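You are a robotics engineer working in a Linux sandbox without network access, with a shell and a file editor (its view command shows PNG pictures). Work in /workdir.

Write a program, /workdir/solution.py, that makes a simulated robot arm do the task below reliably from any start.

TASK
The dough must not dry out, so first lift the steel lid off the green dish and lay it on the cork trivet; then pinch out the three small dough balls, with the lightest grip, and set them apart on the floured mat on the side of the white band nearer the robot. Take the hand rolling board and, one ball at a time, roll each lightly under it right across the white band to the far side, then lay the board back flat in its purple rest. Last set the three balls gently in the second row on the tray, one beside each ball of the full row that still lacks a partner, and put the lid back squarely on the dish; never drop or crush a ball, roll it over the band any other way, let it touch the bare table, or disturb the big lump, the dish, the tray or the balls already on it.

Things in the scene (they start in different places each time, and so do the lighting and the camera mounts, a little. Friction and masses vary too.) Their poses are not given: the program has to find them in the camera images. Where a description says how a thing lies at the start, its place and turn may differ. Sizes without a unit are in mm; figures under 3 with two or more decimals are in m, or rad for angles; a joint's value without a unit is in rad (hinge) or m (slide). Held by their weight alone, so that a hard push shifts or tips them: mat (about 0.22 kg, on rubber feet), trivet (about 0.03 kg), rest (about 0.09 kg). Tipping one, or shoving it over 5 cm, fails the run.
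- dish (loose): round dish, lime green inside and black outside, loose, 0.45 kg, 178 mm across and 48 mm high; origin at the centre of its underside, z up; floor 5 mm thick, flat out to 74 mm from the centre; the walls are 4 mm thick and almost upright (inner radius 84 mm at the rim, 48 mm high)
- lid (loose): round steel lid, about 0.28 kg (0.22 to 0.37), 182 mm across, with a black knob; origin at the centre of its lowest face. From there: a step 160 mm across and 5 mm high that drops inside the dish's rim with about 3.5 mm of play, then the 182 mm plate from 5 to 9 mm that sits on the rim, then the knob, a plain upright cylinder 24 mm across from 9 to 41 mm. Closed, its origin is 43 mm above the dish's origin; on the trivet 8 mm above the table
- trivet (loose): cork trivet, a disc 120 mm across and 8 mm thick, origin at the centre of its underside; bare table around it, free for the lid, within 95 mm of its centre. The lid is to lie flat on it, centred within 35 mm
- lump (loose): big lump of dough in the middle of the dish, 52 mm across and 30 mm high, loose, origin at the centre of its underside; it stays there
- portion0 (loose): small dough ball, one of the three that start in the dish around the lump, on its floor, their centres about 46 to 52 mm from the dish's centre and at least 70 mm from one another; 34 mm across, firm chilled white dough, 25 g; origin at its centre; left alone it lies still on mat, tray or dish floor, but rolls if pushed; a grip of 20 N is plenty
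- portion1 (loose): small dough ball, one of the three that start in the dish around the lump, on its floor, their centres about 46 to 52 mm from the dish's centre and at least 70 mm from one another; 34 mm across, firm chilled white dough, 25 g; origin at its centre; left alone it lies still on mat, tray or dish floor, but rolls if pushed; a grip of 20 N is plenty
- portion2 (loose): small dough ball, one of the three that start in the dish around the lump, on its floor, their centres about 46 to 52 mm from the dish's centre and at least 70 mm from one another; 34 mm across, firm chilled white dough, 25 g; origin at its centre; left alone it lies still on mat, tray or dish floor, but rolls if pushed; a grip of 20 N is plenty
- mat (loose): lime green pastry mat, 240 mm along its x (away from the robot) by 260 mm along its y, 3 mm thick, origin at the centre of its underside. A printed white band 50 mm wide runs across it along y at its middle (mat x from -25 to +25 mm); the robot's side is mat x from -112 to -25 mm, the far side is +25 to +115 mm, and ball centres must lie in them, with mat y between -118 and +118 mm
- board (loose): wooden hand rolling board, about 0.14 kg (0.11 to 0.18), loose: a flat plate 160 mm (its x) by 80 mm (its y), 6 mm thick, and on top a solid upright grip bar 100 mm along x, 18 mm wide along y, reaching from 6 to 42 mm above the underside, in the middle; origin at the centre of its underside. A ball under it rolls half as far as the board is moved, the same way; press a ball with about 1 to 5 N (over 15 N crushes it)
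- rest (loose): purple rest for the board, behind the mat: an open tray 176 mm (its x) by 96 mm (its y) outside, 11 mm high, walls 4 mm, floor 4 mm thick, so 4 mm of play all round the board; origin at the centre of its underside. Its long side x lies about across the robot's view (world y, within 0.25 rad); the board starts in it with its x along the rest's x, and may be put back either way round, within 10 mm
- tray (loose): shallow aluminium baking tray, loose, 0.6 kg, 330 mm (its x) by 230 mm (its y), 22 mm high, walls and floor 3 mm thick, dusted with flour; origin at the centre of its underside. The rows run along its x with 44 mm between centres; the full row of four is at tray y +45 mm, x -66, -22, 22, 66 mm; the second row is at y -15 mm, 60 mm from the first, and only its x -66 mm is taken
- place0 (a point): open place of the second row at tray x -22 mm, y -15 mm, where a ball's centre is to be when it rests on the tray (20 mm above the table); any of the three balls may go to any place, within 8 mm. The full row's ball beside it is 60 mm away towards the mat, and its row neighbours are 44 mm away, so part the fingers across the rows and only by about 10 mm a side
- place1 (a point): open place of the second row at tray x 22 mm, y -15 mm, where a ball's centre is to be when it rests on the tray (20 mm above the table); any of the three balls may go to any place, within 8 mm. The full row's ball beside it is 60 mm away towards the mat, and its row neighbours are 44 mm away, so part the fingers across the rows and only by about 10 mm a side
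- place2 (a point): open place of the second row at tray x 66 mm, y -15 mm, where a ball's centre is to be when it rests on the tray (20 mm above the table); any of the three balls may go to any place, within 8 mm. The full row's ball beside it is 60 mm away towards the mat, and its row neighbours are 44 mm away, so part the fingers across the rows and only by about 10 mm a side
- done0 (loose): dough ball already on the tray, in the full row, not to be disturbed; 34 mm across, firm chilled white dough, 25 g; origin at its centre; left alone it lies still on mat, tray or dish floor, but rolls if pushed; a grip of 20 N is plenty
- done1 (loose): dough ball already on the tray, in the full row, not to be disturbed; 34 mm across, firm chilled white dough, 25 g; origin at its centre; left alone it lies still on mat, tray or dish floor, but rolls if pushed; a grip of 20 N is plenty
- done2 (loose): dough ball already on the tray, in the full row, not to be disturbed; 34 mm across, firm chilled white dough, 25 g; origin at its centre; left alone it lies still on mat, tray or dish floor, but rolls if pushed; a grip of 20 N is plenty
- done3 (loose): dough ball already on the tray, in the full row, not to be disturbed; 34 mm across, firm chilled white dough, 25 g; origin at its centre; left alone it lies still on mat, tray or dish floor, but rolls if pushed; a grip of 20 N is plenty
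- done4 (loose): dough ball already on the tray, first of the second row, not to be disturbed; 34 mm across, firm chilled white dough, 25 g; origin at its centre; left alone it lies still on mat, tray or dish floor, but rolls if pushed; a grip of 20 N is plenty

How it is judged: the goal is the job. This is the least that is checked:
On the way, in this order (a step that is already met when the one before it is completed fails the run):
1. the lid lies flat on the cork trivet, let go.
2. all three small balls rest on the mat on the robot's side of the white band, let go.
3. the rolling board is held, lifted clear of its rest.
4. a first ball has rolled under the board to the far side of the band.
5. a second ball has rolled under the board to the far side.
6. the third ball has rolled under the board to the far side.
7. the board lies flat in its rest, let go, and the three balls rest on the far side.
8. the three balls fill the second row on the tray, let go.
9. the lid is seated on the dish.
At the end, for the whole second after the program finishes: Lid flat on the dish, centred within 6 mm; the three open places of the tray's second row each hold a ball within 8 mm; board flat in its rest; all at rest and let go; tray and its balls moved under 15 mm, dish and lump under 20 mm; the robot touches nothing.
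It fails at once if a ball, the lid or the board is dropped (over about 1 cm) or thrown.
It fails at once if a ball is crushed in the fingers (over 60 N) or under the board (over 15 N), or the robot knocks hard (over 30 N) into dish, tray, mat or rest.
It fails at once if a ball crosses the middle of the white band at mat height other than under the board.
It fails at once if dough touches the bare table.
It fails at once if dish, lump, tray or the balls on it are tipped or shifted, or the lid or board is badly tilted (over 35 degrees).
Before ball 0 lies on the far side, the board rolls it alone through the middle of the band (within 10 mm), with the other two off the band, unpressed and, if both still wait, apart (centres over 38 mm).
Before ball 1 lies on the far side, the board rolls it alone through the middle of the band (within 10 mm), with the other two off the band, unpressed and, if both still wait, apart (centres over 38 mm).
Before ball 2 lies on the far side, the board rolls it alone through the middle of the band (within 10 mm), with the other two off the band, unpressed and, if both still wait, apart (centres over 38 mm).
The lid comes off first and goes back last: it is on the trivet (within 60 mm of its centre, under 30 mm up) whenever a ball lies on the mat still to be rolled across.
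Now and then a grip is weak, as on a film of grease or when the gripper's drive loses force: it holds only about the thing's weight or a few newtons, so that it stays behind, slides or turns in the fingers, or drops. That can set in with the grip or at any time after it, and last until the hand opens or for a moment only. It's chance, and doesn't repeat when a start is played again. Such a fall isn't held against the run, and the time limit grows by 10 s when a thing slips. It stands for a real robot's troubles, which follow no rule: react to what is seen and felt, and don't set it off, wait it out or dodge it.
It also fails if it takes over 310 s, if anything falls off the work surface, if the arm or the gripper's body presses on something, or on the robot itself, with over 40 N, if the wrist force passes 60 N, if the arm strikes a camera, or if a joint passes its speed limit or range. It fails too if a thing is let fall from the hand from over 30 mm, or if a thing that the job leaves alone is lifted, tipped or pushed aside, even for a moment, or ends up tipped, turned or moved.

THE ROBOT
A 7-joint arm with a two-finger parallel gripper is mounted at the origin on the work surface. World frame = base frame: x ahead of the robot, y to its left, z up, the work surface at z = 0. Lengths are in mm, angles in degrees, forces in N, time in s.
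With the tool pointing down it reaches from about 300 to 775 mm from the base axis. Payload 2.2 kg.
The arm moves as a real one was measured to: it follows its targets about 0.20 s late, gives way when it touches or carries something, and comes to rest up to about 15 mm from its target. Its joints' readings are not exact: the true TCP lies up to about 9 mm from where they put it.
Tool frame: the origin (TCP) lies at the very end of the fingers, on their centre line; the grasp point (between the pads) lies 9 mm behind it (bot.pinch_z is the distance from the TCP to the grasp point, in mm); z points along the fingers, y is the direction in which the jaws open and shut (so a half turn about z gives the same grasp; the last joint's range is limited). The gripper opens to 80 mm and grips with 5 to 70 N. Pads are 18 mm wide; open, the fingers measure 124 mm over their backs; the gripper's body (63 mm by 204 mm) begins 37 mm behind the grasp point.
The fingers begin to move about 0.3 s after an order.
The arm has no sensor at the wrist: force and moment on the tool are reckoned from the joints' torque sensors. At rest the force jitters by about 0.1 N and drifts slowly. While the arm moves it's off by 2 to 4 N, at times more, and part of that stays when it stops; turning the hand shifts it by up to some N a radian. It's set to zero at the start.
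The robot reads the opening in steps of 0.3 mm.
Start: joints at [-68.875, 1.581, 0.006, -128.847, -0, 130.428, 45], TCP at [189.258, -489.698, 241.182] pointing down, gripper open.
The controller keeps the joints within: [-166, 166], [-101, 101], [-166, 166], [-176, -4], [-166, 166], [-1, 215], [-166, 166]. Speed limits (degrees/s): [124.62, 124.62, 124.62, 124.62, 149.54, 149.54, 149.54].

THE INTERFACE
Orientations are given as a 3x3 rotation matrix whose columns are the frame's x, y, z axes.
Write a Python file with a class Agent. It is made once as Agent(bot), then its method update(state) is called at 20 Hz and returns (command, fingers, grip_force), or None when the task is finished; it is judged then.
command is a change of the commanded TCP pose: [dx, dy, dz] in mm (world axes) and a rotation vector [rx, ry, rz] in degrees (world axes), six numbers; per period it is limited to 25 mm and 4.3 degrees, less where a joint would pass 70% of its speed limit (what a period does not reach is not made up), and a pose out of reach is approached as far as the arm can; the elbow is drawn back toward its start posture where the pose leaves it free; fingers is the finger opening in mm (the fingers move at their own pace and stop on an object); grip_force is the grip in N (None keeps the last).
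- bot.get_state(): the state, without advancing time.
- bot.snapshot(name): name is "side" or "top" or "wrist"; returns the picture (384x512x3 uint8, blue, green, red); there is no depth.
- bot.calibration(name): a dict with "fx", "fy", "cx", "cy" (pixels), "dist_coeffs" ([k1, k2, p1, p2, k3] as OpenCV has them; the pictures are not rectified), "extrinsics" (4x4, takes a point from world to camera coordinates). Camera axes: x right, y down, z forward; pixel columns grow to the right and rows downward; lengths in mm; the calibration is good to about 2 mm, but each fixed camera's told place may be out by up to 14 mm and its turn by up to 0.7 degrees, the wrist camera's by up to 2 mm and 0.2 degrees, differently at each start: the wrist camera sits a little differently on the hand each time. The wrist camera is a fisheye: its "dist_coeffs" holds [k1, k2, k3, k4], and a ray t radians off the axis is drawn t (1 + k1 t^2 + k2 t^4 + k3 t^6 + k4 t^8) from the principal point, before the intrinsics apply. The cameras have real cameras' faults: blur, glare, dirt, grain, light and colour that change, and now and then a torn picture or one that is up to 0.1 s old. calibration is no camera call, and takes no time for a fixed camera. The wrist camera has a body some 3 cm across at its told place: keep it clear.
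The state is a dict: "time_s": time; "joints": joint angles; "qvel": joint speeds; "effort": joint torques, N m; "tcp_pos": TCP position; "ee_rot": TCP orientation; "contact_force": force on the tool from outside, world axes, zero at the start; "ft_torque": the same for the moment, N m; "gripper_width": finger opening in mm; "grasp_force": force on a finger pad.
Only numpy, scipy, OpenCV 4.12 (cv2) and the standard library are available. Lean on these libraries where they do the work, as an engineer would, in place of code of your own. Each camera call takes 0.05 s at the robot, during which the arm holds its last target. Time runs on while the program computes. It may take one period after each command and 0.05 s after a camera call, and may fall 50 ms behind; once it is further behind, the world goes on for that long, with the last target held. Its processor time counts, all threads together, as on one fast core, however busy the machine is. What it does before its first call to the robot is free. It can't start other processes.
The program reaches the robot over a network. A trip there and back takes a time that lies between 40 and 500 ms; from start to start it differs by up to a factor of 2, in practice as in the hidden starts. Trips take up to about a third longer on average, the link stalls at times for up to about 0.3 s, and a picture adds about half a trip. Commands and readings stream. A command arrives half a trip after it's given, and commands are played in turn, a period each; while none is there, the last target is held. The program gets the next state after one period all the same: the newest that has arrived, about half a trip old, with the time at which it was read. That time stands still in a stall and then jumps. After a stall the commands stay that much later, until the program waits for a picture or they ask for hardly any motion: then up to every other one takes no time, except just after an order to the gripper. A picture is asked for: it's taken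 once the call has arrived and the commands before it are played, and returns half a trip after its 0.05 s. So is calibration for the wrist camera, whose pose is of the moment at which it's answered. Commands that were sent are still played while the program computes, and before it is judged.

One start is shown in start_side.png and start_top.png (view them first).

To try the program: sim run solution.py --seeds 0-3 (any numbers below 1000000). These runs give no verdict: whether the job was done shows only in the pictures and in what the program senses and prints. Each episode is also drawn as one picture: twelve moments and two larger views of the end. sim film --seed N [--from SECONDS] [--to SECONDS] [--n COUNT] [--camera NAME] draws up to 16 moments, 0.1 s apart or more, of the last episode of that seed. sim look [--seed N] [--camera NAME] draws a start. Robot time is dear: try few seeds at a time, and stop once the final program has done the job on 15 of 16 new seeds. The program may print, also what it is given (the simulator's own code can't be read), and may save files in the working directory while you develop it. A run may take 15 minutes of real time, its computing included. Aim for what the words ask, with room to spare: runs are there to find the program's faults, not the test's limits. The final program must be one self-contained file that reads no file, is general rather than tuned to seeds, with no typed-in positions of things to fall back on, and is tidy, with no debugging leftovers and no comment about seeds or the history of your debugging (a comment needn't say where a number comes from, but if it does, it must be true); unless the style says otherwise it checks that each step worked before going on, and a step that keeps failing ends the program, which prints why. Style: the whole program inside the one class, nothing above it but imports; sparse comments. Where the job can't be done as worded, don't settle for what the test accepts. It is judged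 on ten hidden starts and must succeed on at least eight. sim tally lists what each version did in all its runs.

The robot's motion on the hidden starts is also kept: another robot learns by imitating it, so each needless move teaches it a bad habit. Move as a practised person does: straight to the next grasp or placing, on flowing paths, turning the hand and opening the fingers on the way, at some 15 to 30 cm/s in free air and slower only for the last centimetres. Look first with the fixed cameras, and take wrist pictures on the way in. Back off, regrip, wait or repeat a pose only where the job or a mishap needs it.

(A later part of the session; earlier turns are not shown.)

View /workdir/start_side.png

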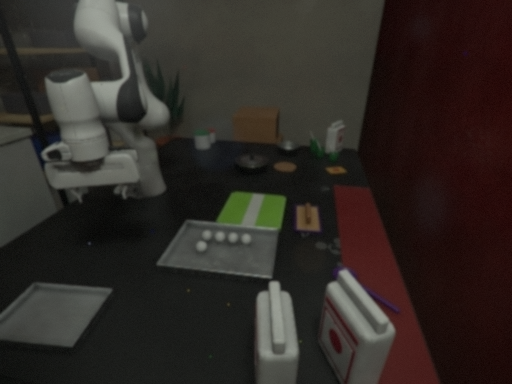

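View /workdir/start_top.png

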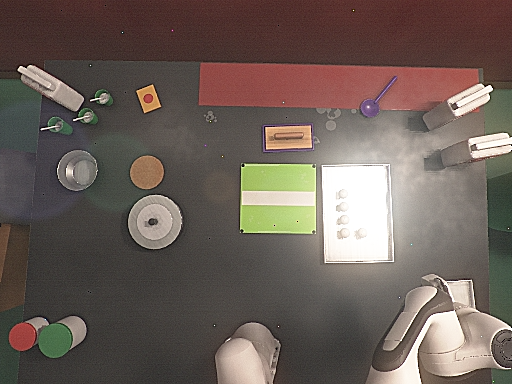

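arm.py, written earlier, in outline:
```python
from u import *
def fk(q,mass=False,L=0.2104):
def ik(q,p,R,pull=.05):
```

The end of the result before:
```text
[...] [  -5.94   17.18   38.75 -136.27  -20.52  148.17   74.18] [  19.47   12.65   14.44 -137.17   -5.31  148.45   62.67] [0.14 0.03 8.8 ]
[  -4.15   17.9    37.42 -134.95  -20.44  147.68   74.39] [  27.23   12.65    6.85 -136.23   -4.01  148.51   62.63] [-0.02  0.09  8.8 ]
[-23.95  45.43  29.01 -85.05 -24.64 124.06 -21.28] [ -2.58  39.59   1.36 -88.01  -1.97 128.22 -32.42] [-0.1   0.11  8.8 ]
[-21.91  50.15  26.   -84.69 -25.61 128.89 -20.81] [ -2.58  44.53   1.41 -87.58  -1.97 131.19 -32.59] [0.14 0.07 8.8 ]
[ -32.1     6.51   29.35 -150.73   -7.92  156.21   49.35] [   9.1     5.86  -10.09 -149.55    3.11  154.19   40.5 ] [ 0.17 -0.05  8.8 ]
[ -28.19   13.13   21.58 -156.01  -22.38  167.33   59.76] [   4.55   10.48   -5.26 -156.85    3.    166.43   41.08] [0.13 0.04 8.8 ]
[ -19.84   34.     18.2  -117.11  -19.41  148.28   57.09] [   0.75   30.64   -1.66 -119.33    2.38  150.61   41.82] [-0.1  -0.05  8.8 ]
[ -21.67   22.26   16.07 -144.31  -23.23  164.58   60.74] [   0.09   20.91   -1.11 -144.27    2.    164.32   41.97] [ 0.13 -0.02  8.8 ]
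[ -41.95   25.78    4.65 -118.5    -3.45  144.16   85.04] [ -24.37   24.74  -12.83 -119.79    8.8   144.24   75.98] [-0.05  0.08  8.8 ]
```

```bash
cd /workdir; sed -i 's/L=0.2104/L=0.2192/' arm.py; cat > ident.py <<'E'
from arm import *
from scipy.optimize import least_squares
np.set_printoptions(precision=2)
S=[r for r in load('d/p1.pkl') if r[0]=='s']
S=[r for r in S if r[1]['time_s']<26.0]
t=np.array([r[1]['time_s'] for r in S]);q=np.radians([r[1]['joints'] for r in S]);ref=np.array([r[2] for r in S])
# command k is issued at the time of the newest state (after a picture: next state's time - 0.05)
tc=np.r_[t[1:]-.05,t[-1]];tc=np.maximum.accumulate(tc)
dt=.01;T=np.arange(.05,25.9,dt)
qm=np.array([np.interp(T,t,q[:,j]) for j in range(7)]).T
qa=np.array([np.interp(tc+.3,t,q[:,j]) for j in range(7)]).T
qd=np.array([ik(qa[i],ref[i,:3]/1e3,down(ref[i,3]),0) for i in range(len(t))])
F=[fk(x,True) for x in qm];J=np.array([f[2] for f in F]);M=np.array([f[3] for f in F])
names='delay kx kr dx dr'.split()+['kq%d'%i for i in range(7)]+['dq%d'%i for i in range(7)]+['f%d'%i for i in range(7)]+['arm','v0']+['g%d'%i for i in range(7)]
p0=np.r_[.08,750,15,37,2,40,30,50,25,35,25,10,4,6,5,5,3,2,1,.8,.8,.6,.8,.3,.3,.2,.1,.005]
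def sim(X):
    P=p0*np.exp(X[:,:28]);g=X[:,28:];n=len(X)
    QD=np.array([[np.interp(T,tc+P[b,0],qd[:,j]) for j in range(7)] for b in range(n)]).transpose(2,0,1)
    x=np.tile(qm[0],(n,1));v=x*0;out=np.zeros((len(T),n,7));I=np.eye(7)
    for i in range(len(T)):
        A=J[i,:3].T@J[i,:3];B=J[i,3:].T@J[i,3:]
        K=P[:,1,None,None]*A+P[:,2,None,None]*B+P[:,5:12,None]*I
        D=P[:,3,None,None]*A+P[:,4,None,None]*B+(P[:,12:19]+P[:,19:26]/np.hypot(v,P[:,27:28]))[:,:,None]*I
        Mi=M[i]+P[:,26,None,None]*I
        rhs=(Mi@v[...,None])[...,0]+dt*((K@(QD[i]-x)[...,None])[...,0]+g)
        v=np.linalg.solve(Mi+dt*D,rhs[...,None])[...,0];x=x+dt*v;out[i]=x
    e=np.einsum('tij,tbj->bti',J,out-qm[:,None])[:,::5]*[1e3,1e3,1e3,100,100,100]
    return e
def res(X): return np.c_[sim(X).reshape(len(X),-1),X*3]
def jac(x):
    r=res(np.vstack([x,x+np.eye(len(x))*1e-3]));return ((r[1:]-r[0])/1e-3).T
x=np.zeros(35);print(sim(x[None])[0].std(0))
o=least_squares(lambda x:res(x[None])[0],x,jac,loss='soft_l1',max_nfev=25)
print(sim(o.x[None])[0].std(0));P=np.r_[p0*np.exp(o.x[:28]),o.x[28:]];print({k:round(float(v),3) for k,v in zip(names,P)})
np.save('d/armP.npy',P)
E
time python3 ident.py
```

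```text
[13.93 14.55  5.52  0.73  1.16  3.84]
[0.64 0.53 0.45 0.33 0.22 0.17]
{'delay': 0.167, 'kx': 301.524, 'kr': 9.612, 'dx': 29.844, 'dr': 1.39, 'kq0': 65.606, 'kq1': 40.375, 'kq2': 347.99, 'kq3': 23.735, 'kq4': 38.169, 'kq5': 68.526, 'kq6': 7.437, 'dq0': 9.911, 'dq1': 8.763, 'dq2': 56.647, 'dq3': 6.574, 'dq4': 5.333, 'dq5': 8.029, 'dq6': 1.117, 'f0': 0.376, 'f1': 0.975, 'f2': 0.642, 'f3': 0.788, 'f4': 0.825, 'f5': 1.65, 'f6': 0.288, 'arm': 0.072, 'v0': 0.0, 'g0': -0.23, 'g1': 1.107, 'g2': 0.019, 'g3': -0.547, 'g4': -0.096, 'g5': 0.391, 'g6': 0.022}

real	0m8.913s
user	0m15.369s
sys	0m0.224s
```

```bash
cd /workdir; sed -e 's/p0=np.r_\[.08,750,15,37,2,40,30,50,25,35,25,10,4,6,5,5,3,2,1,/p0=np.r_[.15,1e-3,1e-4,1e-4,1e-5,150,150,150,100,50,50,15,15,15,15,10,5,5,2,/; s/armP/armPd/' ident.py > ident2.py; cat >> ident2.py <<'E'
print('lag',P[12:19]/P[5:12],'dead deg',np.degrees(P[19:26]/P[5:12]),'sag',np.degrees(P[28:]/P[5:12]))
for n in('armP','armPd'):
  P=np.load(f'd/{n}.npy');j=J[-1];K=P[1]*j[:3].T@j[:3]+P[2]*j[3:].T@j[3:]+np.diag(P[5:12]);print((j@np.linalg.inv(K)@j.T)[:3,:3]*1e3)
E
python3 ident2.py
```

```text
[8.88 4.96 4.22 0.84 1.27 1.4 ]
[2.96 1.01 2.48 0.45 0.85 0.68]
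{'delay': 0.188, 'kx': 0.001, 'kr': 0.0, 'dx': 0.0, 'dr': 0.0, 'kq0': 268.205, 'kq1': 190.228, 'kq2': 341.734, 'kq3': 575.456, 'kq4': 40.964, 'kq5': 94.898, 'kq6': 17.446, 'dq0': 28.067, 'dq1': 41.397, 'dq2': 41.251, 'dq3': 113.995, 'dq4': 5.089, 'dq5': 22.244, 'dq6': 2.008, 'f0': 0.659, 'f1': 0.646, 'f2': 0.061, 'f3': 0.454, 'f4': 0.802, 'f5': 0.094, 'f6': 0.438, 'arm': 0.024, 'v0': 0.004, 'g0': 1.395, 'g1': 0.855, 'g2': -2.292, 'g3': -2.333, 'g4': 0.039, 'g5': 0.155, 'g6': -0.041}
lag [0.1  0.22 0.12 0.2  0.12 0.23 0.12] dead deg [0.14 0.19 0.01 0.05 1.12 0.06 1.44] sag [ 0.3   0.26 -0.38 -0.23  0.05  0.09 -0.13]
[[ 2.24 -0.    0.72]
 [-0.    1.73 -0.01]
 [ 0.72 -0.01  1.47]]
[[ 1.64 -0.    1.2 ]
 [-0.    1.63 -0.02]
 [ 1.2  -0.02  1.23]]
```

```bash
cd /workdir; for L in 0.107 0.16; do sed -e "s/p0=np.r_\[.08,750/Jf=np.array([fk(x,L=$L)[2] for x in qm]);p0=np.r_[.15,400/; s/A=J\[i,:3\].T@J\[i,:3\]/A=Jf[i,:3].T@Jf[i,:3]/; s/armP/armP$L/; s/X\*3\]/X*6]/" ident.py > ident3.py; python3 ident3.py; done
```

```text
[3.87 4.13 1.86 0.7  0.91 1.66]
[0.39 0.5  0.48 0.21 0.15 0.15]
{'delay': 0.161, 'kx': 356.445, 'kr': 14.568, 'dx': 38.135, 'dr': 2.207, 'kq0': 43.866, 'kq1': 26.749, 'kq2': 116.465, 'kq3': 21.516, 'kq4': 23.754, 'kq5': 30.697, 'kq6': 6.729, 'dq0': 7.706, 'dq1': 7.096, 'dq2': 18.661, 'dq3': 5.794, 'dq4': 3.169, 'dq5': 3.621, 'dq6': 1.089, 'f0': 0.498, 'f1': 0.92, 'f2': 0.876, 'f3': 0.797, 'f4': 0.538, 'f5': 0.809, 'f6': 0.335, 'arm': 0.071, 'v0': 0.001, 'g0': -0.167, 'g1': 1.066, 'g2': 0.077, 'g3': -0.509, 'g4': -0.046, 'g5': 0.089, 'g6': 0.021}
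[4.21 4.22 1.75 0.69 0.83 1.66]
[0.49 0.52 0.44 0.28 0.18 0.14]
{'delay': 0.162, 'kx': 328.747, 'kr': 12.49, 'dx': 35.463, 'dr': 1.891, 'kq0': 47.413, 'kq1': 31.043, 'kq2': 145.248, 'kq3': 20.771, 'kq4': 28.209, 'kq5': 43.892, 'kq6': 7.199, 'dq0': 7.834, 'dq1': 7.548, 'dq2': 24.267, 'dq3': 5.783, 'dq4': 3.854, 'dq5': 5.248, 'dq6': 1.138, 'f0': 0.425, 'f1': 0.905, 'f2': 0.682, 'f3': 0.77, 'f4': 0.635, 'f5': 1.108, 'f6': 0.317, 'arm': 0.083, 'v0': 0.001, 'g0': -0.219, 'g1': 1.063, 'g2': 0.103, 'g3': -0.523, 'g4': -0.073, 'g5': 0.185, 'g6': 0.024}
```

```bash
cd /workdir; mkdir -p src; cat > src/a_head.py <<'E'
import cv2
import numpy as np
from scipy.optimize import least_squares
from scipy.spatial.transform import Rotation


class Agent:
    """Lid off, three dough balls to the mat, rolled across the band, onto the tray, lid on.

    A pose is (x, y, z, yaw, pitch, roll) in mm and degrees. The hand's pose is that of the TCP
    with z up, so that it is level when the fingers point down.
    """

    class Slip(Exception):
        pass

    class Stop(Exception):
        pass

    PERIOD = 0.05
    TRIES = 4
    DOWN = np.diag([1.0, -1.0, -1.0])

    # Arm links (a, d, alpha); its springs, dampers and friction as fitted to logged motion, in SI.
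    LINKS = ((0, .333, 0), (0, 0, -90), (0, .316, 90), (.0825, 0, 90), (-.0825, .384, -90),
             (0, 0, 90), (.088, 0, 90))
    FLANGE_TO_TCP = 0.1122
    TOOL_SPRING = np.diag([360.0] * 3 + [14.5] * 3)
    TOOL_DAMPER = np.diag([38.0] * 3 + [2.2] * 3)
    JOINT_SPRING = np.diag([44.0, 27, 100, 22, 24, 30, 7])
    JOINT_DAMPER = np.diag([7.7, 7.1, 16, 5.8, 3.2, 3.6, 1.1])
    JOINT_FRICTION = np.array([.45, .8, .7, .7, .45, .65, .3])
    LAG = 0.15

    def __init__(self, bot):
        self.bot = bot
        self.program = self.run()

    def update(self, state):
        self.state = state
        try:
            return next(self.program, None)
        except self.Stop as reason:
            print("stopped:", reason)
            return None

E
cat > src/b_motion.py <<'E'
    # ---- poses

    @staticmethod
    def frame(pose):
        t = np.eye(4)
        t[:3, :3] = Rotation.from_euler("ZYX", pose[3:], degrees=True).as_matrix()
        t[:3, 3] = pose[:3]
        return t

    @staticmethod
    def pose(t):
        return np.r_[t[:3, 3], Rotation.from_matrix(t[:3, :3]).as_euler("ZYX", degrees=True)]

    def at(self, pose, points):
        t = self.frame(pose)
        return np.asarray(points, float) @ t[:3, :3].T + t[:3, 3]

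    def hand(self):
        t = np.eye(4)
        t[:3, :3] = self.state["ee_rot"] @ self.DOWN
        t[:3, 3] = self.state["tcp_pos"]
        return t

    def between(self, a, b):
        turn = Rotation.from_matrix(b[:3, :3] @ a[:3, :3].T).as_rotvec(degrees=True)
        return np.r_[b[:3, 3] - a[:3, 3], turn]

    def shifted(self, t, step):
        t = t.copy()
        t[:3, :3] = Rotation.from_rotvec(step[3:], degrees=True).as_matrix() @ t[:3, :3]
        t[:3, 3] += step[:3]
        return t

    def nearest_yaw(self, yaw, where, near, step=180):
        """Of the equivalent hand yaws that the last joint can reach, the one closest to near."""
        options = yaw + step * np.arange(-3, 4)
        twist = options - np.degrees(np.arctan2(where[1], where[0]))
        options = options[(twist > -105) & (twist < 190)]
        return options[np.argmin(abs(options - near))]

    # ---- motion

    def start_motion(self):
        self.sent = self.hand()
        self.goal = self.pose(self.sent)
        self.ref = self.goal.copy()
        self.strokes = []
        self.trail = [np.r_[self.state["time_s"] - 1, self.ref]]
        self.aim = self.sent.copy()
        self.trim = np.zeros(6)
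        self.rubbing = np.zeros(7)
        self.error = np.zeros(6)
        self.speed = 0.0
        self.forces = []
        self.load = self.lifted = 0.0
        self.touching = False
        self.width, self.grip = 80.0, 20.0
        self.held_width = None

    def jacobians(self):
        t, axes, origins = np.eye(4), [], []
        for (a, d, alpha), angle in zip(self.LINKS, self.state["joints"]):
            link = np.eye(4)
            link[:3, :3] = Rotation.from_euler("XZ", [alpha, angle], degrees=True).as_matrix()
            link[:3, 3] = link[:3, 2] * d + [a, 0, 0]
            t = t @ link
            axes.append(t[:3, 2])
            origins.append(t[:3, 3])
        axes, tcp = np.array(axes), self.state["tcp_pos"] / 1000
        return [np.vstack([np.cross(axes, p - np.array(origins)).T, axes.T])
                for p in (tcp, tcp - self.FLANGE_TO_TCP * axes[-1])]

    def lead(self, step):
        """How far the target must lead the soft arm to beat friction, drag and the load."""
        units = np.repeat([1000, 180 / np.pi], 3)
        tcp, flange = self.jacobians()
        spring = flange.T @ self.TOOL_SPRING @ flange + self.JOINT_SPRING
        damper = flange.T @ self.TOOL_DAMPER @ flange + self.JOINT_DAMPER
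        turn = np.linalg.pinv(tcp) @ (step / units)
        self.rubbing = np.clip(self.rubbing + turn / 0.002, -1, 1)
        self.lifted += np.clip(self.load - self.lifted, -0.6, 0.6)
        torque = ((damper - self.LAG * spring) @ turn / self.PERIOD
                  + self.JOINT_FRICTION * self.rubbing + tcp[2] * self.lifted)
        return tcp @ np.linalg.solve(spring, torque) * units

    def correct(self):
        """Integrate the distance from the stretch of path where the arm should be by now."""
        now, trail = self.state["time_s"], np.array(self.trail)
        if now <= trail[-1, 0]:
            return
        times = now - np.linspace(0.22, 0.5, 40)
        path = np.array([np.interp(times, trail[:, 0], c) for c in trail.T[1:]]).T
        misses = path - self.pose(self.hand())
        misses[:, 3] = (misses[:, 3] + 180) % 360 - 180
        nearest = path[np.argmin((misses ** 2).sum(1))]
        self.error = self.between(self.hand(), self.frame(nearest))
        pace = np.linalg.norm(path[0, :4] - path[-1, :4]) / 0.28
        gain = np.repeat([0.11, 0.07], 3) / (1 + (pace / 90) ** 2)
        if self.touching:
            gain *= [0.3, 0.3, 0, 0, 0, 0]
        limit = np.repeat([5, 1.5], 3)
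        self.trim = np.clip(self.trim + gain * np.clip(self.error, -limit, limit), -5 * limit, 5 * limit)

    def tick(self):
        self.correct()
        self.ref = self.goal.copy()
        for stroke in self.strokes:
            stroke["age"] += 1
            self.ref -= stroke["step"] * (1 - self.eased(stroke["age"] / stroke["ticks"], stroke["ramp"]))
        self.strokes = [s for s in self.strokes if s["age"] < s["ticks"]]
        now = max(self.state["time_s"], self.trail[-1][0] + 1e-4)
        self.trail = self.trail[-24:] + [np.r_[now, self.ref]]
        aim = self.shifted(self.frame(self.ref), self.trim)
        step = self.between(self.sent, self.shifted(aim, self.lead(self.between(self.aim, aim))))
        step /= max(1, np.linalg.norm(step[:3]) / 24, np.linalg.norm(step[3:]) / 4.2)
        self.aim, self.sent = aim, self.shifted(self.sent, step)
        yield step.tolist(), self.width, self.grip
        self.speed = 1000 * np.linalg.norm(self.jacobians()[0][:3] @ np.radians(self.state["qvel"]))
        self.forces = self.forces[-11:] + [self.state["contact_force"][2]]
        if self.held_width and self.state["gripper_width"] < self.held_width - 4:
            raise self.Slip

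    @staticmethod
    def eased(u, ramp):
        """Share of the way done at share u of the time, with cosine-shaped speed ramps."""
        u = min(max(u, 0.0), 1.0)
        t = min(u, 1 - u)
        way = (t - ramp / np.pi * np.sin(np.pi * t / ramp)) / 2 if t < ramp else t - ramp / 2
        return way / (1 - ramp) if u < 0.5 else 1 - way / (1 - ramp)

    def duration(self, step, speed):
        """Ticks and ramp share for a stroke, within the speed, turning and acceleration limits."""
        a, b = self.goal, self.goal + step
        swing = np.degrees(np.arctan2(b[1], b[0]) - np.arctan2(a[1], a[0]))
        length = np.linalg.norm(step[:3])
        cruise = max(length / speed, np.linalg.norm(step[3:]) / 72, abs(step[3] - swing) / 80)
        ramp = np.clip(np.sqrt(length / 700), 0.2, 0.55)
        total = max(cruise, ramp) + ramp
        return int(np.ceil(total / self.PERIOD)), ramp / total

    def stroke(self, step, speed, delay=0):
        """Add a smooth stroke to those under way; returns the ticks until it ends."""
        step = np.r_[step, np.zeros(6 - len(step))]
        ticks, ramp = self.duration(step, speed)
        self.strokes.append({"step": step, "ticks": ticks, "ramp": ramp, "age": -delay})
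        self.goal = self.goal + step
        return delay + ticks

    def halt(self):
        self.strokes = []
        self.goal = self.ref.copy()

    def wait(self, ticks):
        for _ in range(ticks):
            yield from self.tick()

    def finish(self, early=0):
        while any(s["ticks"] - s["age"] > early for s in self.strokes):
            yield from self.tick()

    def settle(self, within, most=24):
        yield from self.finish()
        for i in range(most):
            miss = self.between(self.hand(), self.frame(self.goal))
            if i >= 2 and self.speed < 14 and np.linalg.norm(miss[:3] * [1, 1, 0.6]) < within:
                return
            yield from self.tick()

    def travel(self, target, over=0.0, clear=0.0, speed=280, width=None):
        """One arc to the target: rise by clear before moving across, pass at height over."""
        rise = max(over, target[2], self.goal[2] + clear) - self.goal[2]
        delay = 0
        if rise > 1:
            ticks = self.stroke([0, 0, rise], 200)
            if clear:
                ramp = self.strokes[-1]["ramp"]
                delay = next(i for i in range(ticks + 1) if rise * self.eased(i / ticks, ramp) >= clear - 1e-6)
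                delay = max(0, delay - 2)
        across = (target - self.goal) * [1, 1, 0, 1, 1, 1]
        end = self.stroke(across, speed, delay)
        drop = np.array([0, 0, target[2] - self.goal[2], 0, 0, 0])
        if abs(drop[2]) > 0:
            self.stroke(drop, 150, max(delay, end - (9 if over or clear else self.duration(drop, 150)[0])))
        yield from self.wait(delay + 2)
        if width:
            self.width = width

E
cat > fake.py <<'E'
from arm import *
import collections
P0=np.load('d/armP0.107.npy')
class Fake:
    def __init__(s,fs=1,trip=.08,seed=0,floor=None):
        r=np.random.default_rng(seed);P=P0.copy();P[19:26]*=fs*np.exp(r.normal(0,.15,7));P[28:]+=r.normal(0,.3,7)*[1,1,1,1,.3,.3,.1];s.P=P
        s.q=Q0.copy();s.v=np.zeros(7);s.qd=Q0.copy();s.p,s.R,_=fk(Q0);s.t=0;s.hist=[];s.nd=int(round((trip+.08)/.01));s.QD=collections.deque([Q0]*s.nd);s.floor=floor;s.F=np.zeros(3);s.load=0
    def state(s):
        p,R,J=fk(s.q);return dict(time_s=s.t,joints=np.degrees(s.q),qvel=np.degrees(s.v),tcp_pos=p*1e3,ee_rot=R,contact_force=s.F.copy(),gripper_width=50)
    def step(s,c):
        c=np.array(c);s.p=s.p+c[:3]/1e3;s.R=Rot.from_rotvec(c[3:],degrees=True).as_matrix()@s.R
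        J=fk(s.qd)[2];n=np.linalg.svd(J)[2][-1]
        new=ik(s.qd-n*np.clip(n[2]*s.qd[2]*.05,-.005,.005),s.p,s.R,0);P=s.P
        for k in range(5):
            s.QD.append(s.qd+(new-s.qd)*(k+1)/5);qd=s.QD.popleft()
            p,R,J,M=fk(s.q,True);Jf=fk(s.q,L=.107)[2];A=Jf[:3].T@Jf[:3];B=Jf[3:].T@Jf[3:]
            K=P[1]*A+P[2]*B+np.diag(P[5:12]);D=P[3]*A+P[4]*B+np.diag(P[12:19]+P[19:26]/np.hypot(s.v,P[27]));M=M+P[26]*np.eye(7)
            s.F=np.array([0,0,(max(0,s.floor-p[2]*1e3)*8 if s.floor else 0)-s.load])
            s.v=np.linalg.solve(M+.01*D,M@s.v+.01*(K@(qd-s.q)+P[28:]+J[:3].T@s.F));s.q=s.q+.01*s.v;s.t+=.01
        s.qd=new
E
cat > tm.py <<'E'
from fake import *
import sys
ns={};exec(open('src/a_head.py').read()+open('src/b_motion.py').read(),ns)
class A(ns['Agent']):
    def run(s):
        s.start_motion();P=lambda *a:np.array([*a,0,0.])
        def rep(n): 
            e=s.between(s.frame(s.goal),s.hand());s.out.append(f'{n} t{s.state["time_s"]:.1f} {e}')
        s.out=[];s.dev=[]
        for x,y,w in [(414,286,20),(430,-10,0),(380,300,80),(730,-20,90),(520,-60,-30),(480,-380,-70)]:
            yield from s.travel(P(x,y,85,w),over=85,clear=30 if s.goal[2]<50 else 0)
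            m=99;x0=s.state['tcp_pos'].copy();lat=0
            for r in s.settle(9):
                yield r
                p=s.state['tcp_pos']
                if p[2]<x0[2]+25: lat=max(lat,np.linalg.norm((p-x0)[:2]))
                if np.linalg.norm((p-x0)[:2])>60:m=min(m,p[2])
            rep(f'hover lat{lat:.1f} minz{m:.0f}');yield from s.wait(3)
            s.stroke([3,-2,0],100);s.stroke([0,0,-65],110);lat=0
            for r in s.settle(1.2):
                yield r
                p=s.state['tcp_pos']
                if p[2]<45: lat=max(lat,np.linalg.norm((p-s.goal[:3])[:2]))
            rep(f'  low lat{lat:.1f}')
            yield from s.wait(10);rep('  low+')
for fs,seed in[(1,0),(.7,1),(1.3,2)]:
    f=Fake(fs,seed=seed);a=A(None)
    while 1:
        r=a.update(f.state())
        if r is None:break
        f.step(r[0])
    print(fs);print('\n'.join(a.out))
E
python3 tm.py
```

```text
1
hover lat807.4 minz81 t4.8 [-3.  -0.9 -4.4  0.   0.5 -0. ]
  low lat2.1 t6.4 [-0.4 -0.4  1.4 -0.1  0.   0.1]
  low+ t6.9 [ 1.8  0.2  1.1 -0.4 -0.5  0.1]
hover lat2.6 minz86 t9.1 [-3.1 -2.7  1.2  0.2  0.2  0. ]
  low lat2.7 t11.3 [ 2.7  0.2  1.5 -0.  -0.4  0. ]
  low+ t11.8 [-0.2 -0.   0.7 -0.  -0.1 -0. ]
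hover lat0.6 minz84 t14.1 [-2.2  1.4 -0.7  0.2  0.2 -0.7]
  low lat2.3 t15.8 [ 0.5 -0.2 -1.7 -0.2  0.   0.5]
  low+ t16.3 [ 2.2  1.3  0.9  0.1 -0.2 -0.2]
hover lat2.4 minz85 t19.2 [-1.8 -2.  -0.1  0.1 -0.  -0.2]
  low lat2.4 t20.8 [ 0.4 -0.3 -1.  -0.1  0.1 -0.1]
  low+ t21.3 [ 1.8  0.5  0.7  0.3 -0.2 -0. ]
hover lat2.1 minz84 t24.1 [-0.3  0.5 -0.8  0.   0.2  1. ]
  low lat2.3 t25.6 [-0.3 -0.4 -1.4 -0.1  0.1 -0.4]
  low+ t26.1 [ 1.7  0.5 -0.6  0.3 -0.2 -0.3]
hover lat3.2 minz87 t28.4 [-4.1 -2.7  1.5 -0.2  0.1  0.3]
  low lat3.7 t30.6 [ 3.4  1.4  2.1 -0.  -0.2 -0.5]
  low+ t31.1 [-2.1 -0.6  0.7  0.3 -0.   0.1]
0.7
hover lat808.3 minz79 t4.8 [-3.8 -0.4 -6.   0.3  0.5 -0.2]
  low lat2.4 t6.4 [-0.6 -0.4 -0.6 -0.1  0.   0.1]
  low+ t6.9 [ 1.1  0.6 -0.5 -0.2 -0.1 -0.3]
hover lat3.1 minz89 t9.1 [-3.  -4.8  3.9 -0.1 -0.3  0.3]
  low lat2.1 t11.3 [-1.  -0.7  3.1  0.1  0.1  0.3]
  low+ t11.8 [-0.9  1.   0.  -0.1 -0.1 -0.1]
hover lat2.9 minz84 t14.1 [-1.1  2.9 -1.1  0.2  0.4 -0.4]
  low lat2.5 t15.7 [ 0.   0.2 -1.9 -0.  -0.2 -0.1]
  low+ t16.2 [ 2.4  0.1  2.5  0.  -0.   0.3]
hover lat1.8 minz85 t19.5 [ 2.1  1.9  0.  -0.2 -0.2  0.1]
  low lat2.8 t21.8 [-1.4  1.5  2.5 -0.   0.2 -0.1]
  low+ t22.3 [-0.6 -0.4  1.4  0.5  0.   0.2]
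hover lat4.0 minz83 t25.0 [-0.4  0.4 -1.5 -0.1  0.1  0.6]
  low lat3.1 t27.3 [-1.4  1.2  3.5 -0.1  0.1  0. ]
  low+ t27.8 [ 0.5 -1.3 -0.1  0.3 -0.1  0.2]
hover lat3.7 minz84 t30.0 [-2.  -3.6 -0.6 -0.2  0.2 -0.2]
  low lat2.6 t32.3 [ 1.   2.3  3.   0.4 -0.1 -0.3]
  low+ t32.8 [-2.2 -0.5  1.  -0.  -0.2  0.7]
1.3
hover lat807.9 minz80 t4.8 [-2.9 -0.5 -4.9  0.1  0.7 -0.1]
  low lat2.2 t6.3 [-0.6 -0.6  1.2 -0.1 -0.   0.1]
  low+ t6.8 [ 1.9  0.3  1.2 -0.4 -0.5  0.3]
hover lat3.8 minz85 t9.0 [-3.1 -3.4  0.3 -0.   0.5  0. ]
  low lat2.8 t11.3 [ 2.  -0.1 -0.3  0.1 -0.3 -0.3]
  low+ t11.8 [-0.1  0.1  0.4  0.  -0.2 -0.2]
hover lat1.7 minz86 t14.1 [-2.8  4.   1.1  0.7  0.2 -0.5]
  low lat3.6 t15.8 [ 0.6 -0.4 -1.6 -0.6  0.1  0.6]
  low+ t16.3 [ 1.6  1.  -0.2 -0.3 -0.2  0.4]
hover lat2.2 minz86 t19.2 [ 0.3 -4.6  0.6 -0.2 -0.6 -0.4]
  low lat4.9 t20.9 [ 0.  -0.8  0.5 -0.2  0.4  0.2]
  low+ t21.4 [ 1.5  2.   1.2  0.4  0.1 -0.2]
hover lat3.0 minz83 t24.2 [ 0.2  0.4 -1.6  0.   0.3  1.3]
  low lat2.2 t25.7 [-0.8 -0.1 -0.5  0.   0.1 -0.4]
  low+ t26.2 [ 1.6  0.4  0.2  0.4 -0.2 -0.4]
hover lat2.7 minz86 t28.4 [-4.4 -5.3  1.2 -0.9 -0.   0.7]
  low lat3.7 t30.7 [ 0.8 -1.6  0.8 -0.1  0.2  0.4]
  low+ t31.2 [ 0.9  1.8  0.4  0.4 -0.4 -0.6]
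```

```bash
cd /workdir; python3 - <<'E'
s=open('src/b_motion.py').read()
s=s.replace('''        self.trail = [np.r_[self.state["time_s"] - 1, self.ref]]
        self.aim = self.sent.copy()
        self.trim = np.zeros(6)
''','''        self.aim = self.sent.copy()
        self.trim = np.zeros(6)
        self.trail = [np.r_[self.state["time_s"] - 1, self.ref, self.trim]]
''').replace('''        self.error = np.zeros(6)
''','')
a=s.index('        times = now - np.linspace');b=s.index('    def tick')
s=s[:a]+'''        times = now - np.linspace(self.W0, self.W1, 40)
        past = np.array([np.interp(times, trail[:, 0], c) for c in trail.T[1:]]).T
        path, under_way = past[:, :6], self.trim - past[:, 6:].mean(0)
        misses = path - self.pose(self.hand())
        misses[:, 3] = (misses[:, 3] + 180) % 360 - 180
        error = self.between(self.hand(), self.frame(path[np.argmin((misses ** 2).sum(1))])) - under_way
        pace = np.linalg.norm(path[0, :4] - path[-1, :4]) / 0.28
        gain = self.G / (1 + (pace / self.PACE) ** 2) * np.ones(6)
        if self.touching:
            gain *= [0.3, 0.3, 0, 0, 0, 0]
        limit = np.repeat([5, 1.5], 3)
        error -= np.clip(error, -limit *self.DB, limit *self.DB)
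        self.trim = np.clip(self.trim + gain * np.clip(error, -limit, limit), -5 * limit, 5 * limit)

'''+s[b:]
s=s.replace('[np.r_[now, self.ref]]','[np.r_[now, self.ref, self.trim]]').replace('turn / 0.002','turn / self.DAHL').replace('+ self.JOINT_FRICTION *','+ self.FS*self.JOINT_FRICTION *')
open('src/b_motion.py','w').write(s)
E
cat > tm2.py <<'E'
import os;os.environ['OMP_NUM_THREADS']=os.environ['OPENBLAS_NUM_THREADS']='1'
from fake import *
from multiprocessing import Pool
ns={};exec(open('src/a_head.py').read()+open('src/b_motion.py').read(),ns)
class A(ns['Agent']):
    def run(s):
        s.start_motion();P=lambda *a:np.array([*a,0,0.])
        s.out=[]
        for x,y,w in [(414,286,20),(430,-10,0),(380,300,80),(730,-20,90),(520,-60,-30),(480,-380,-70)]:
            yield from s.travel(P(x,y,85,w),over=85,clear=30 if s.goal[2]<50 else 0)
            yield from s.finish();yield from s.wait(8)
            h=np.linalg.norm((s.state['tcp_pos']-s.goal[:3]));v=s.speed
            s.stroke([3,-2,0],100);s.stroke([0,0,-65],110);lat=0
            yield from s.finish();E=[]
            for r in s.wait(20):
                yield r
                E.append(s.between(s.frame(s.goal),s.hand()))
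            E=np.array(E);n=np.linalg.norm(E[:,:2],axis=1)
            s.out.append([h,v,n[:5].max(),n[6],n[6:].max(),abs(E[6:,2]).max(),abs(E[8,3:]).max()])
def ev(kw):
    o=[]
    for fs,seed,trip in[(1,0,.08),(.75,1,.12),(1.25,2,.06)]:
        f=Fake(fs,trip,seed=seed);a=A(None);a.__dict__.update(dict(W0=.25,W1=.5,G=.15,PACE=90,DB=.06,DAHL=.002,FS=1,LAG=.15)|kw)
        while 1:
            r=a.update(f.state())
            if r is None:break
            f.step(r[0])
        o+=a.out
    return kw,np.sqrt((np.array(o)**2).mean(0))
np.set_printoptions(precision=2)
import sys
for r in Pool(4).imap(ev,eval(sys.argv[1])):print(*r)
E
time python3 tm2.py "[{},dict(G=.08),dict(G=.25),dict(FS=.7),dict(FS=0),dict(DAHL=.006),dict(DAHL=.0007),dict(LAG=.2),dict(LAG=.11),dict(PACE=40),dict(PACE=200),dict(DB=.12),dict(W0=.3,W1=.45),dict(W0=.2,W1=.4),dict(W0=.3,W1=.6),dict(G=.0)]"
```

```text
{} [ 4.41 11.24  2.14  1.72  1.95  2.5   0.3 ]
{'G': 0.08} [4.62 9.88 2.17 1.69 1.91 2.32 0.33]
{'G': 0.25} [ 4.08 12.99  2.29  1.78  2.09  2.61  0.27]
{'FS': 0.7} [ 3.49 11.24  3.07  2.55  2.56  1.79  0.39]
{'FS': 0} [ 3.44 11.06  6.48  5.7   5.7   3.18  0.77]
{'DAHL': 0.006} [ 4.74 10.59  2.35  1.71  1.97  2.46  0.28]
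{'DAHL': 0.0007} [ 3.87 14.22  2.3   1.96  2.01  2.56  0.3 ]
{'LAG': 0.2} [ 4.56 12.34  2.67  2.46  2.5   2.62  0.34]
{'LAG': 0.11} [ 4.36 13.88  1.9   1.2   2.09  2.79  0.3 ]
{'PACE': 40} [4.83 9.51 2.35 1.87 2.12 2.14 0.38]
{'PACE': 200} [ 4.08 12.32  2.1   1.67  1.94  2.76  0.27]
{'DB': 0.12} [ 4.51 10.75  2.12  1.7   1.96  2.45  0.33]
{'W0': 0.3, 'W1': 0.45} [ 4.19 12.23  2.1   1.68  1.92  2.61  0.27]
{'W0': 0.2, 'W1': 0.4} [ 4.16 12.82  2.13  1.76  2.01  2.89  0.29]
{'W0': 0.3, 'W1': 0.6} [4.49 9.85 2.2  1.74 1.97 2.38 0.31]
{'G': 0.0} [6.18 8.47 3.1  2.79 3.   6.45 0.6 ]

real	0m40.426s
user	2m34.182s
sys	0m0.088s
```

```bash
cd /workdir; cat > tm3.py <<'E'
exec(open('tm2.py').read().split('def ev')[0])
f=Fake(1,.08,seed=0);a=A(None);a.__dict__.update(dict(W0=.25,W1=.5,G=.15,PACE=90,DB=.06,DAHL=.002,FS=1,LAG=.13))
R=[]
while 1:
    st=f.state();r=a.update(st)
    if r is None:break
    f.step(r[0])
    if 7.5<f.t<12.5: print(round(f.t,2),a.ref[:4],st['tcp_pos']-a.goal[:3],a.trim,a.rubbing)
E
python3 tm3.py | awk 'NR%2'
```

```text
7.55 [419.  237.7  85.   16.9] [-12.4 294.1 -26.1] [ 1.4  0.7  5.5  0.1 -0.3  0.2] [-1. -1. -1. -1.  1.  1. -1.]
7.65 [420.2 211.6  85.   15.1] [-10.9 288.9  -8.5] [ 1.3  0.6  5.5  0.1 -0.3  0.3] [-1. -1. -1. -1.  1.  1. -1.]
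7.75 [421.4 184.5  85.   13.2] [ -9.6 278.1   2.8] [ 1.1  0.5  5.2  0.  -0.3  0.3] [-1. -1. -1. -1.  1.  1. -1.]
7.85 [422.6 157.4  85.   11.4] [-10.3 258.8   6.9] [ 1.   0.5  4.9  0.  -0.3  0.3] [-1. -1. -1. -1.  1.  1. -1.]
7.95 [423.8 130.2  85.    9.5] [-11.1 232.9   6.9] [ 1.1  0.5  4.7  0.  -0.3  0.3] [-1. -1. -1. -1.  1.  1. -1.]
8.05 [425.  103.1  85.    7.7] [-10.4 204.9   5.7] [ 1.1  0.5  4.5  0.  -0.3  0.3] [-1. -1. -1. -1.  1.  1. -1.]
8.15 [426.2  75.9  85.    5.8] [ -9.3 176.4   4.1] [ 1.2  0.5  4.4  0.  -0.3  0.3] [-1. -1. -1. -1.  1.  1. -1.]
8.25 [427.4  49.   85.    4. ] [ -8.3 148.3   3. ] [ 1.2  0.5  4.3  0.  -0.3  0.3] [-1. -1. -1. -1.  1.  1. -1.]
8.35 [428.5  24.7  85.    2.4] [ -7.1 120.9   2.4] [ 1.3  0.5  4.2  0.  -0.3  0.3] [-1. -1. -1. -1.  1.  1. -1.]
8.45 [429.3   6.3  85.    1.1] [-5.9 94.   2.2] [ 1.3  0.5  4.1  0.  -0.3  0.3] [-1. -1. -1. -1.  1.  1. -1.]
8.55 [429.8  -4.8  85.    0.4] [-4.7 67.4  2.2] [ 1.3  0.5  4.1  0.  -0.3  0.3] [-1. -1. -1. -1.  1.  1. -1.]
8.65 [430.   -9.3  85.    0. ] [-3.5 42.7  2.2] [ 1.4  0.5  4.   0.  -0.3  0.3] [-1. -1. -1. -1.  1.  1. -1.]
8.75 [430. -10.  85.   0.] [-2.7 22.1  2.1] [ 1.5  0.5  3.9  0.  -0.3  0.3] [-1.  -0.8 -1.  -0.9  1.   1.  -1. ]
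8.85 [430. -10.  85.   0.] [-2.4  7.9  2. ] [ 1.6  0.5  3.8  0.  -0.3  0.3] [-1.  -0.4 -1.  -0.7  0.9  1.  -0.8]
8.95 [430. -10.  85.   0.] [-2.5  0.5  2. ] [ 1.9  0.5  3.5  0.  -0.3  0.2] [-0.9  0.3 -1.  -0.2  0.7  1.  -0.3]
9.05 [430. -10.  85.   0.] [-2.5 -2.   2. ] [ 2.4  0.9  3.2  0.  -0.3  0.2] [-0.5  1.  -1.   0.5  0.5  1.   0.5]
9.15 [430. -10.  85.   0.] [-2.5 -2.9  2. ] [ 2.7  1.5  2.9  0.  -0.3  0.2] [-0.1  1.  -0.8  1.   0.2  1.   1. ]
9.25 [430.3 -10.2  84.1   0. ] [-5.4 -0.7 66.9] [ 3.   1.9  2.7  0.  -0.3  0.2] [ 0.3  1.  -0.9  1.  -0.4  1.   1. ]
9.35 [431.5 -11.   78.8   0. ] [-5.3  0.1 66.6] [ 3.3  2.1  2.6  0.  -0.3  0.2] [ 0.3  1.  -1.   1.  -1.   1.   1. ]
9.45 [432.7 -11.8  68.9   0. ] [-4.7  1.2 66.1] [ 3.5  2.1  2.5  0.  -0.3  0.1] [ 0.6  1.  -1.   1.  -1.   1.   1. ]
9.55 [433. -12.  58.   0.] [-3.5  1.9 64.9] [ 3.5  2.   2.5  0.  -0.3  0. ] [ 1.  1. -1.  1. -1.  1.  1.]
9.65 [433. -12.  47.   0.] [-1.5  2.  61.4] [ 3.4  1.9  2.5  0.  -0.3 -0. ] [ 1.  1. -1.  1. -1.  1.  1.]
9.75 [433.  -12.   36.1   0. ] [ 0.5  1.8 54.5] [ 3.2  1.8  2.5  0.  -0.3 -0.1] [ 1.  1. -1.  1. -1.  1.  1.]
9.85 [433.  -12.   26.2   0. ] [ 1.3  1.7 44.5] [ 3.   1.6  2.5  0.  -0.3 -0.1] [ 1.  1. -1.  1. -1.  1.  1.]
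9.95 [433.  -12.   20.9   0. ] [ 1.   1.6 33.1] [ 3.   1.5  2.5  0.  -0.3 -0.1] [ 1.  1. -1.  1. -1.  1.  1.]
10.05 [433. -12.  20.   0.] [ 0.5  1.5 21.5] [ 3.   1.4  2.5  0.  -0.3 -0.1] [ 1.  1. -1.  1. -1.  1.  1.]
10.15 [433. -12.  20.   0.] [-0.2  1.3 10.8] [ 3.   1.3  2.5  0.  -0.3 -0.1] [ 0.9  1.  -1.   1.  -1.   1.   0.9]
10.25 [433. -12.  20.   0.] [-1.   1.3  2.9] [ 3.1  1.2  2.5  0.  -0.4 -0.1] [ 0.8  1.  -1.   1.  -1.   1.   0.8]
10.35 [433. -12.  20.   0.] [-1.3  1.2 -1.2] [ 3.3  1.   2.7  0.  -0.4 -0.1] [ 0.6  0.9 -1.   1.  -1.   1.   0.6]
10.45 [433. -12.  20.   0.] [-1.   1.1 -2.4] [ 3.5  0.9  3.2  0.  -0.4 -0.1] [ 0.4  0.1 -0.9  0.8 -0.9  0.7  0.5]
10.55 [433. -12.  20.   0.] [-0.3  1.  -2.2] [ 3.5  0.8  3.5  0.  -0.4 -0.1] [ 0.2 -0.5 -0.8  0.7 -0.8  0.2  0.3]
10.65 [433. -12.  20.   0.] [ 0.3  0.9 -2. ] [ 3.4  0.8  3.8  0.  -0.4 -0.1] [ 0.1 -0.9 -0.8  0.5 -0.8  0.   0.2]
10.75 [433. -12.  20.   0.] [ 0.6  0.9 -1.9] [ 3.3  0.7  3.9  0.  -0.4 -0.1] [-0.  -1.  -0.8  0.3 -0.8 -0.1  0.1]
10.85 [433. -12.  20.   0.] [ 0.7  0.9 -1.7] [ 3.2  0.6  4.1  0.  -0.4 -0.1] [-0.1 -1.  -0.7  0.1 -0.8 -0.3  0. ]
10.95 [433. -12.  20.   0.] [ 1.1  0.8 -1.1] [ 3.1  0.5  4.2  0.  -0.4 -0.1] [-0.2 -1.  -0.7 -0.2 -0.7 -0.3 -0.1]
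11.05 [433. -12.  20.   0.] [ 1.7  0.8 -0.4] [ 2.8  0.4  4.2  0.  -0.4 -0.1] [-0.3 -1.  -0.7 -0.6 -0.7 -0.2 -0.1]
11.15 [433.  -12.   21.5   0. ] [  55.1 -311.3  -64.7] [ 2.5  0.4  4.2  0.  -0.4 -0.1] [-0.6 -1.  -0.4 -1.  -0.5 -1.  -0.4]
11.25 [433.  -12.   30.5   0. ] [  55.4 -311.4  -64.3] [ 2.1  0.3  4.1  0.  -0.4 -0.1] [-1.  -1.   1.  -1.   0.8 -1.  -1. ]
11.35 [433.  -11.9  47.7   0. ] [  55.4 -311.4  -64.1] [ 1.8  0.3  4.   0.  -0.3 -0.1] [-1. -1.  1. -1.  1. -1. -1.]
11.45 [432.6  -9.6  66.6   0.6] [  55.1 -311.6  -63. ] [ 1.5  0.3  4.   0.  -0.3 -0.1] [-1. -1.  1. -1.  1. -1. -1.]
11.55 [431.3  -1.8  80.1   2.6] [  53.7 -311.4  -57.7] [ 1.5  0.3  4.   0.  -0.3 -0.1] [ 1. -1.  1. -1. -1. -1. -1.]
11.65 [428.7  13.5  84.8   6.5] [  52.7 -311.3  -45.3] [ 1.6  0.2  4.   0.  -0.3 -0.1] [ 1. -1.  1. -1. -1. -1. -1.]
11.75 [424.9  35.7  85.   12.2] [  53.2 -309.7  -27.6] [ 1.6  0.2  4.   0.  -0.3 -0.1] [ 1. -1.  1. -1. -1.  1. -1.]
11.85 [420.4  62.1  85.   19. ] [  53.9 -304.1  -10.5] [ 1.5  0.1  4.   0.  -0.3 -0.2] [ 1. -1.  1. -1. -1.  1. -1.]
11.95 [415.8  89.4  85.   26. ] [  53.7 -292.2    0.7] [ 1.2  0.1  4.   0.1 -0.3 -0.2] [ 1. -1.  1. -1. -1.  1. -1.]
12.05 [411.1 116.7  85.   33. ] [  50.2 -272.7    4.6] [ 1.   0.   3.7  0.1 -0.2 -0.3] [ 1. -1.  1. -1. -1.  1. -1.]
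12.15 [406.5 144.   85.   40. ] [  44.  -247.7    4.5] [ 0.9  0.   3.6  0.1 -0.2 -0.3] [ 1. -1.  1. -1. -1.  1. -1.]
12.25 [401.9 171.3  85.   47. ] [  37.3 -220.4    3.6] [ 0.9  0.   3.5  0.1 -0.2 -0.3] [ 1.  -0.3  1.  -0.5 -1.   0.8 -1. ]
12.35 [397.2 198.6  85.   54. ] [  30.8 -192.8    3.6] [ 1.   0.   3.4  0.1 -0.2 -0.3] [ 1.   1.   1.   1.  -1.  -0.4 -1. ]
12.45 [392.6 225.9  85.   61. ] [  23.2 -166.3    4. ] [ 1.1  0.1  3.3  0.1 -0.1 -0.3] [ 1.  1.  1.  1. -1. -1. -1.]
```

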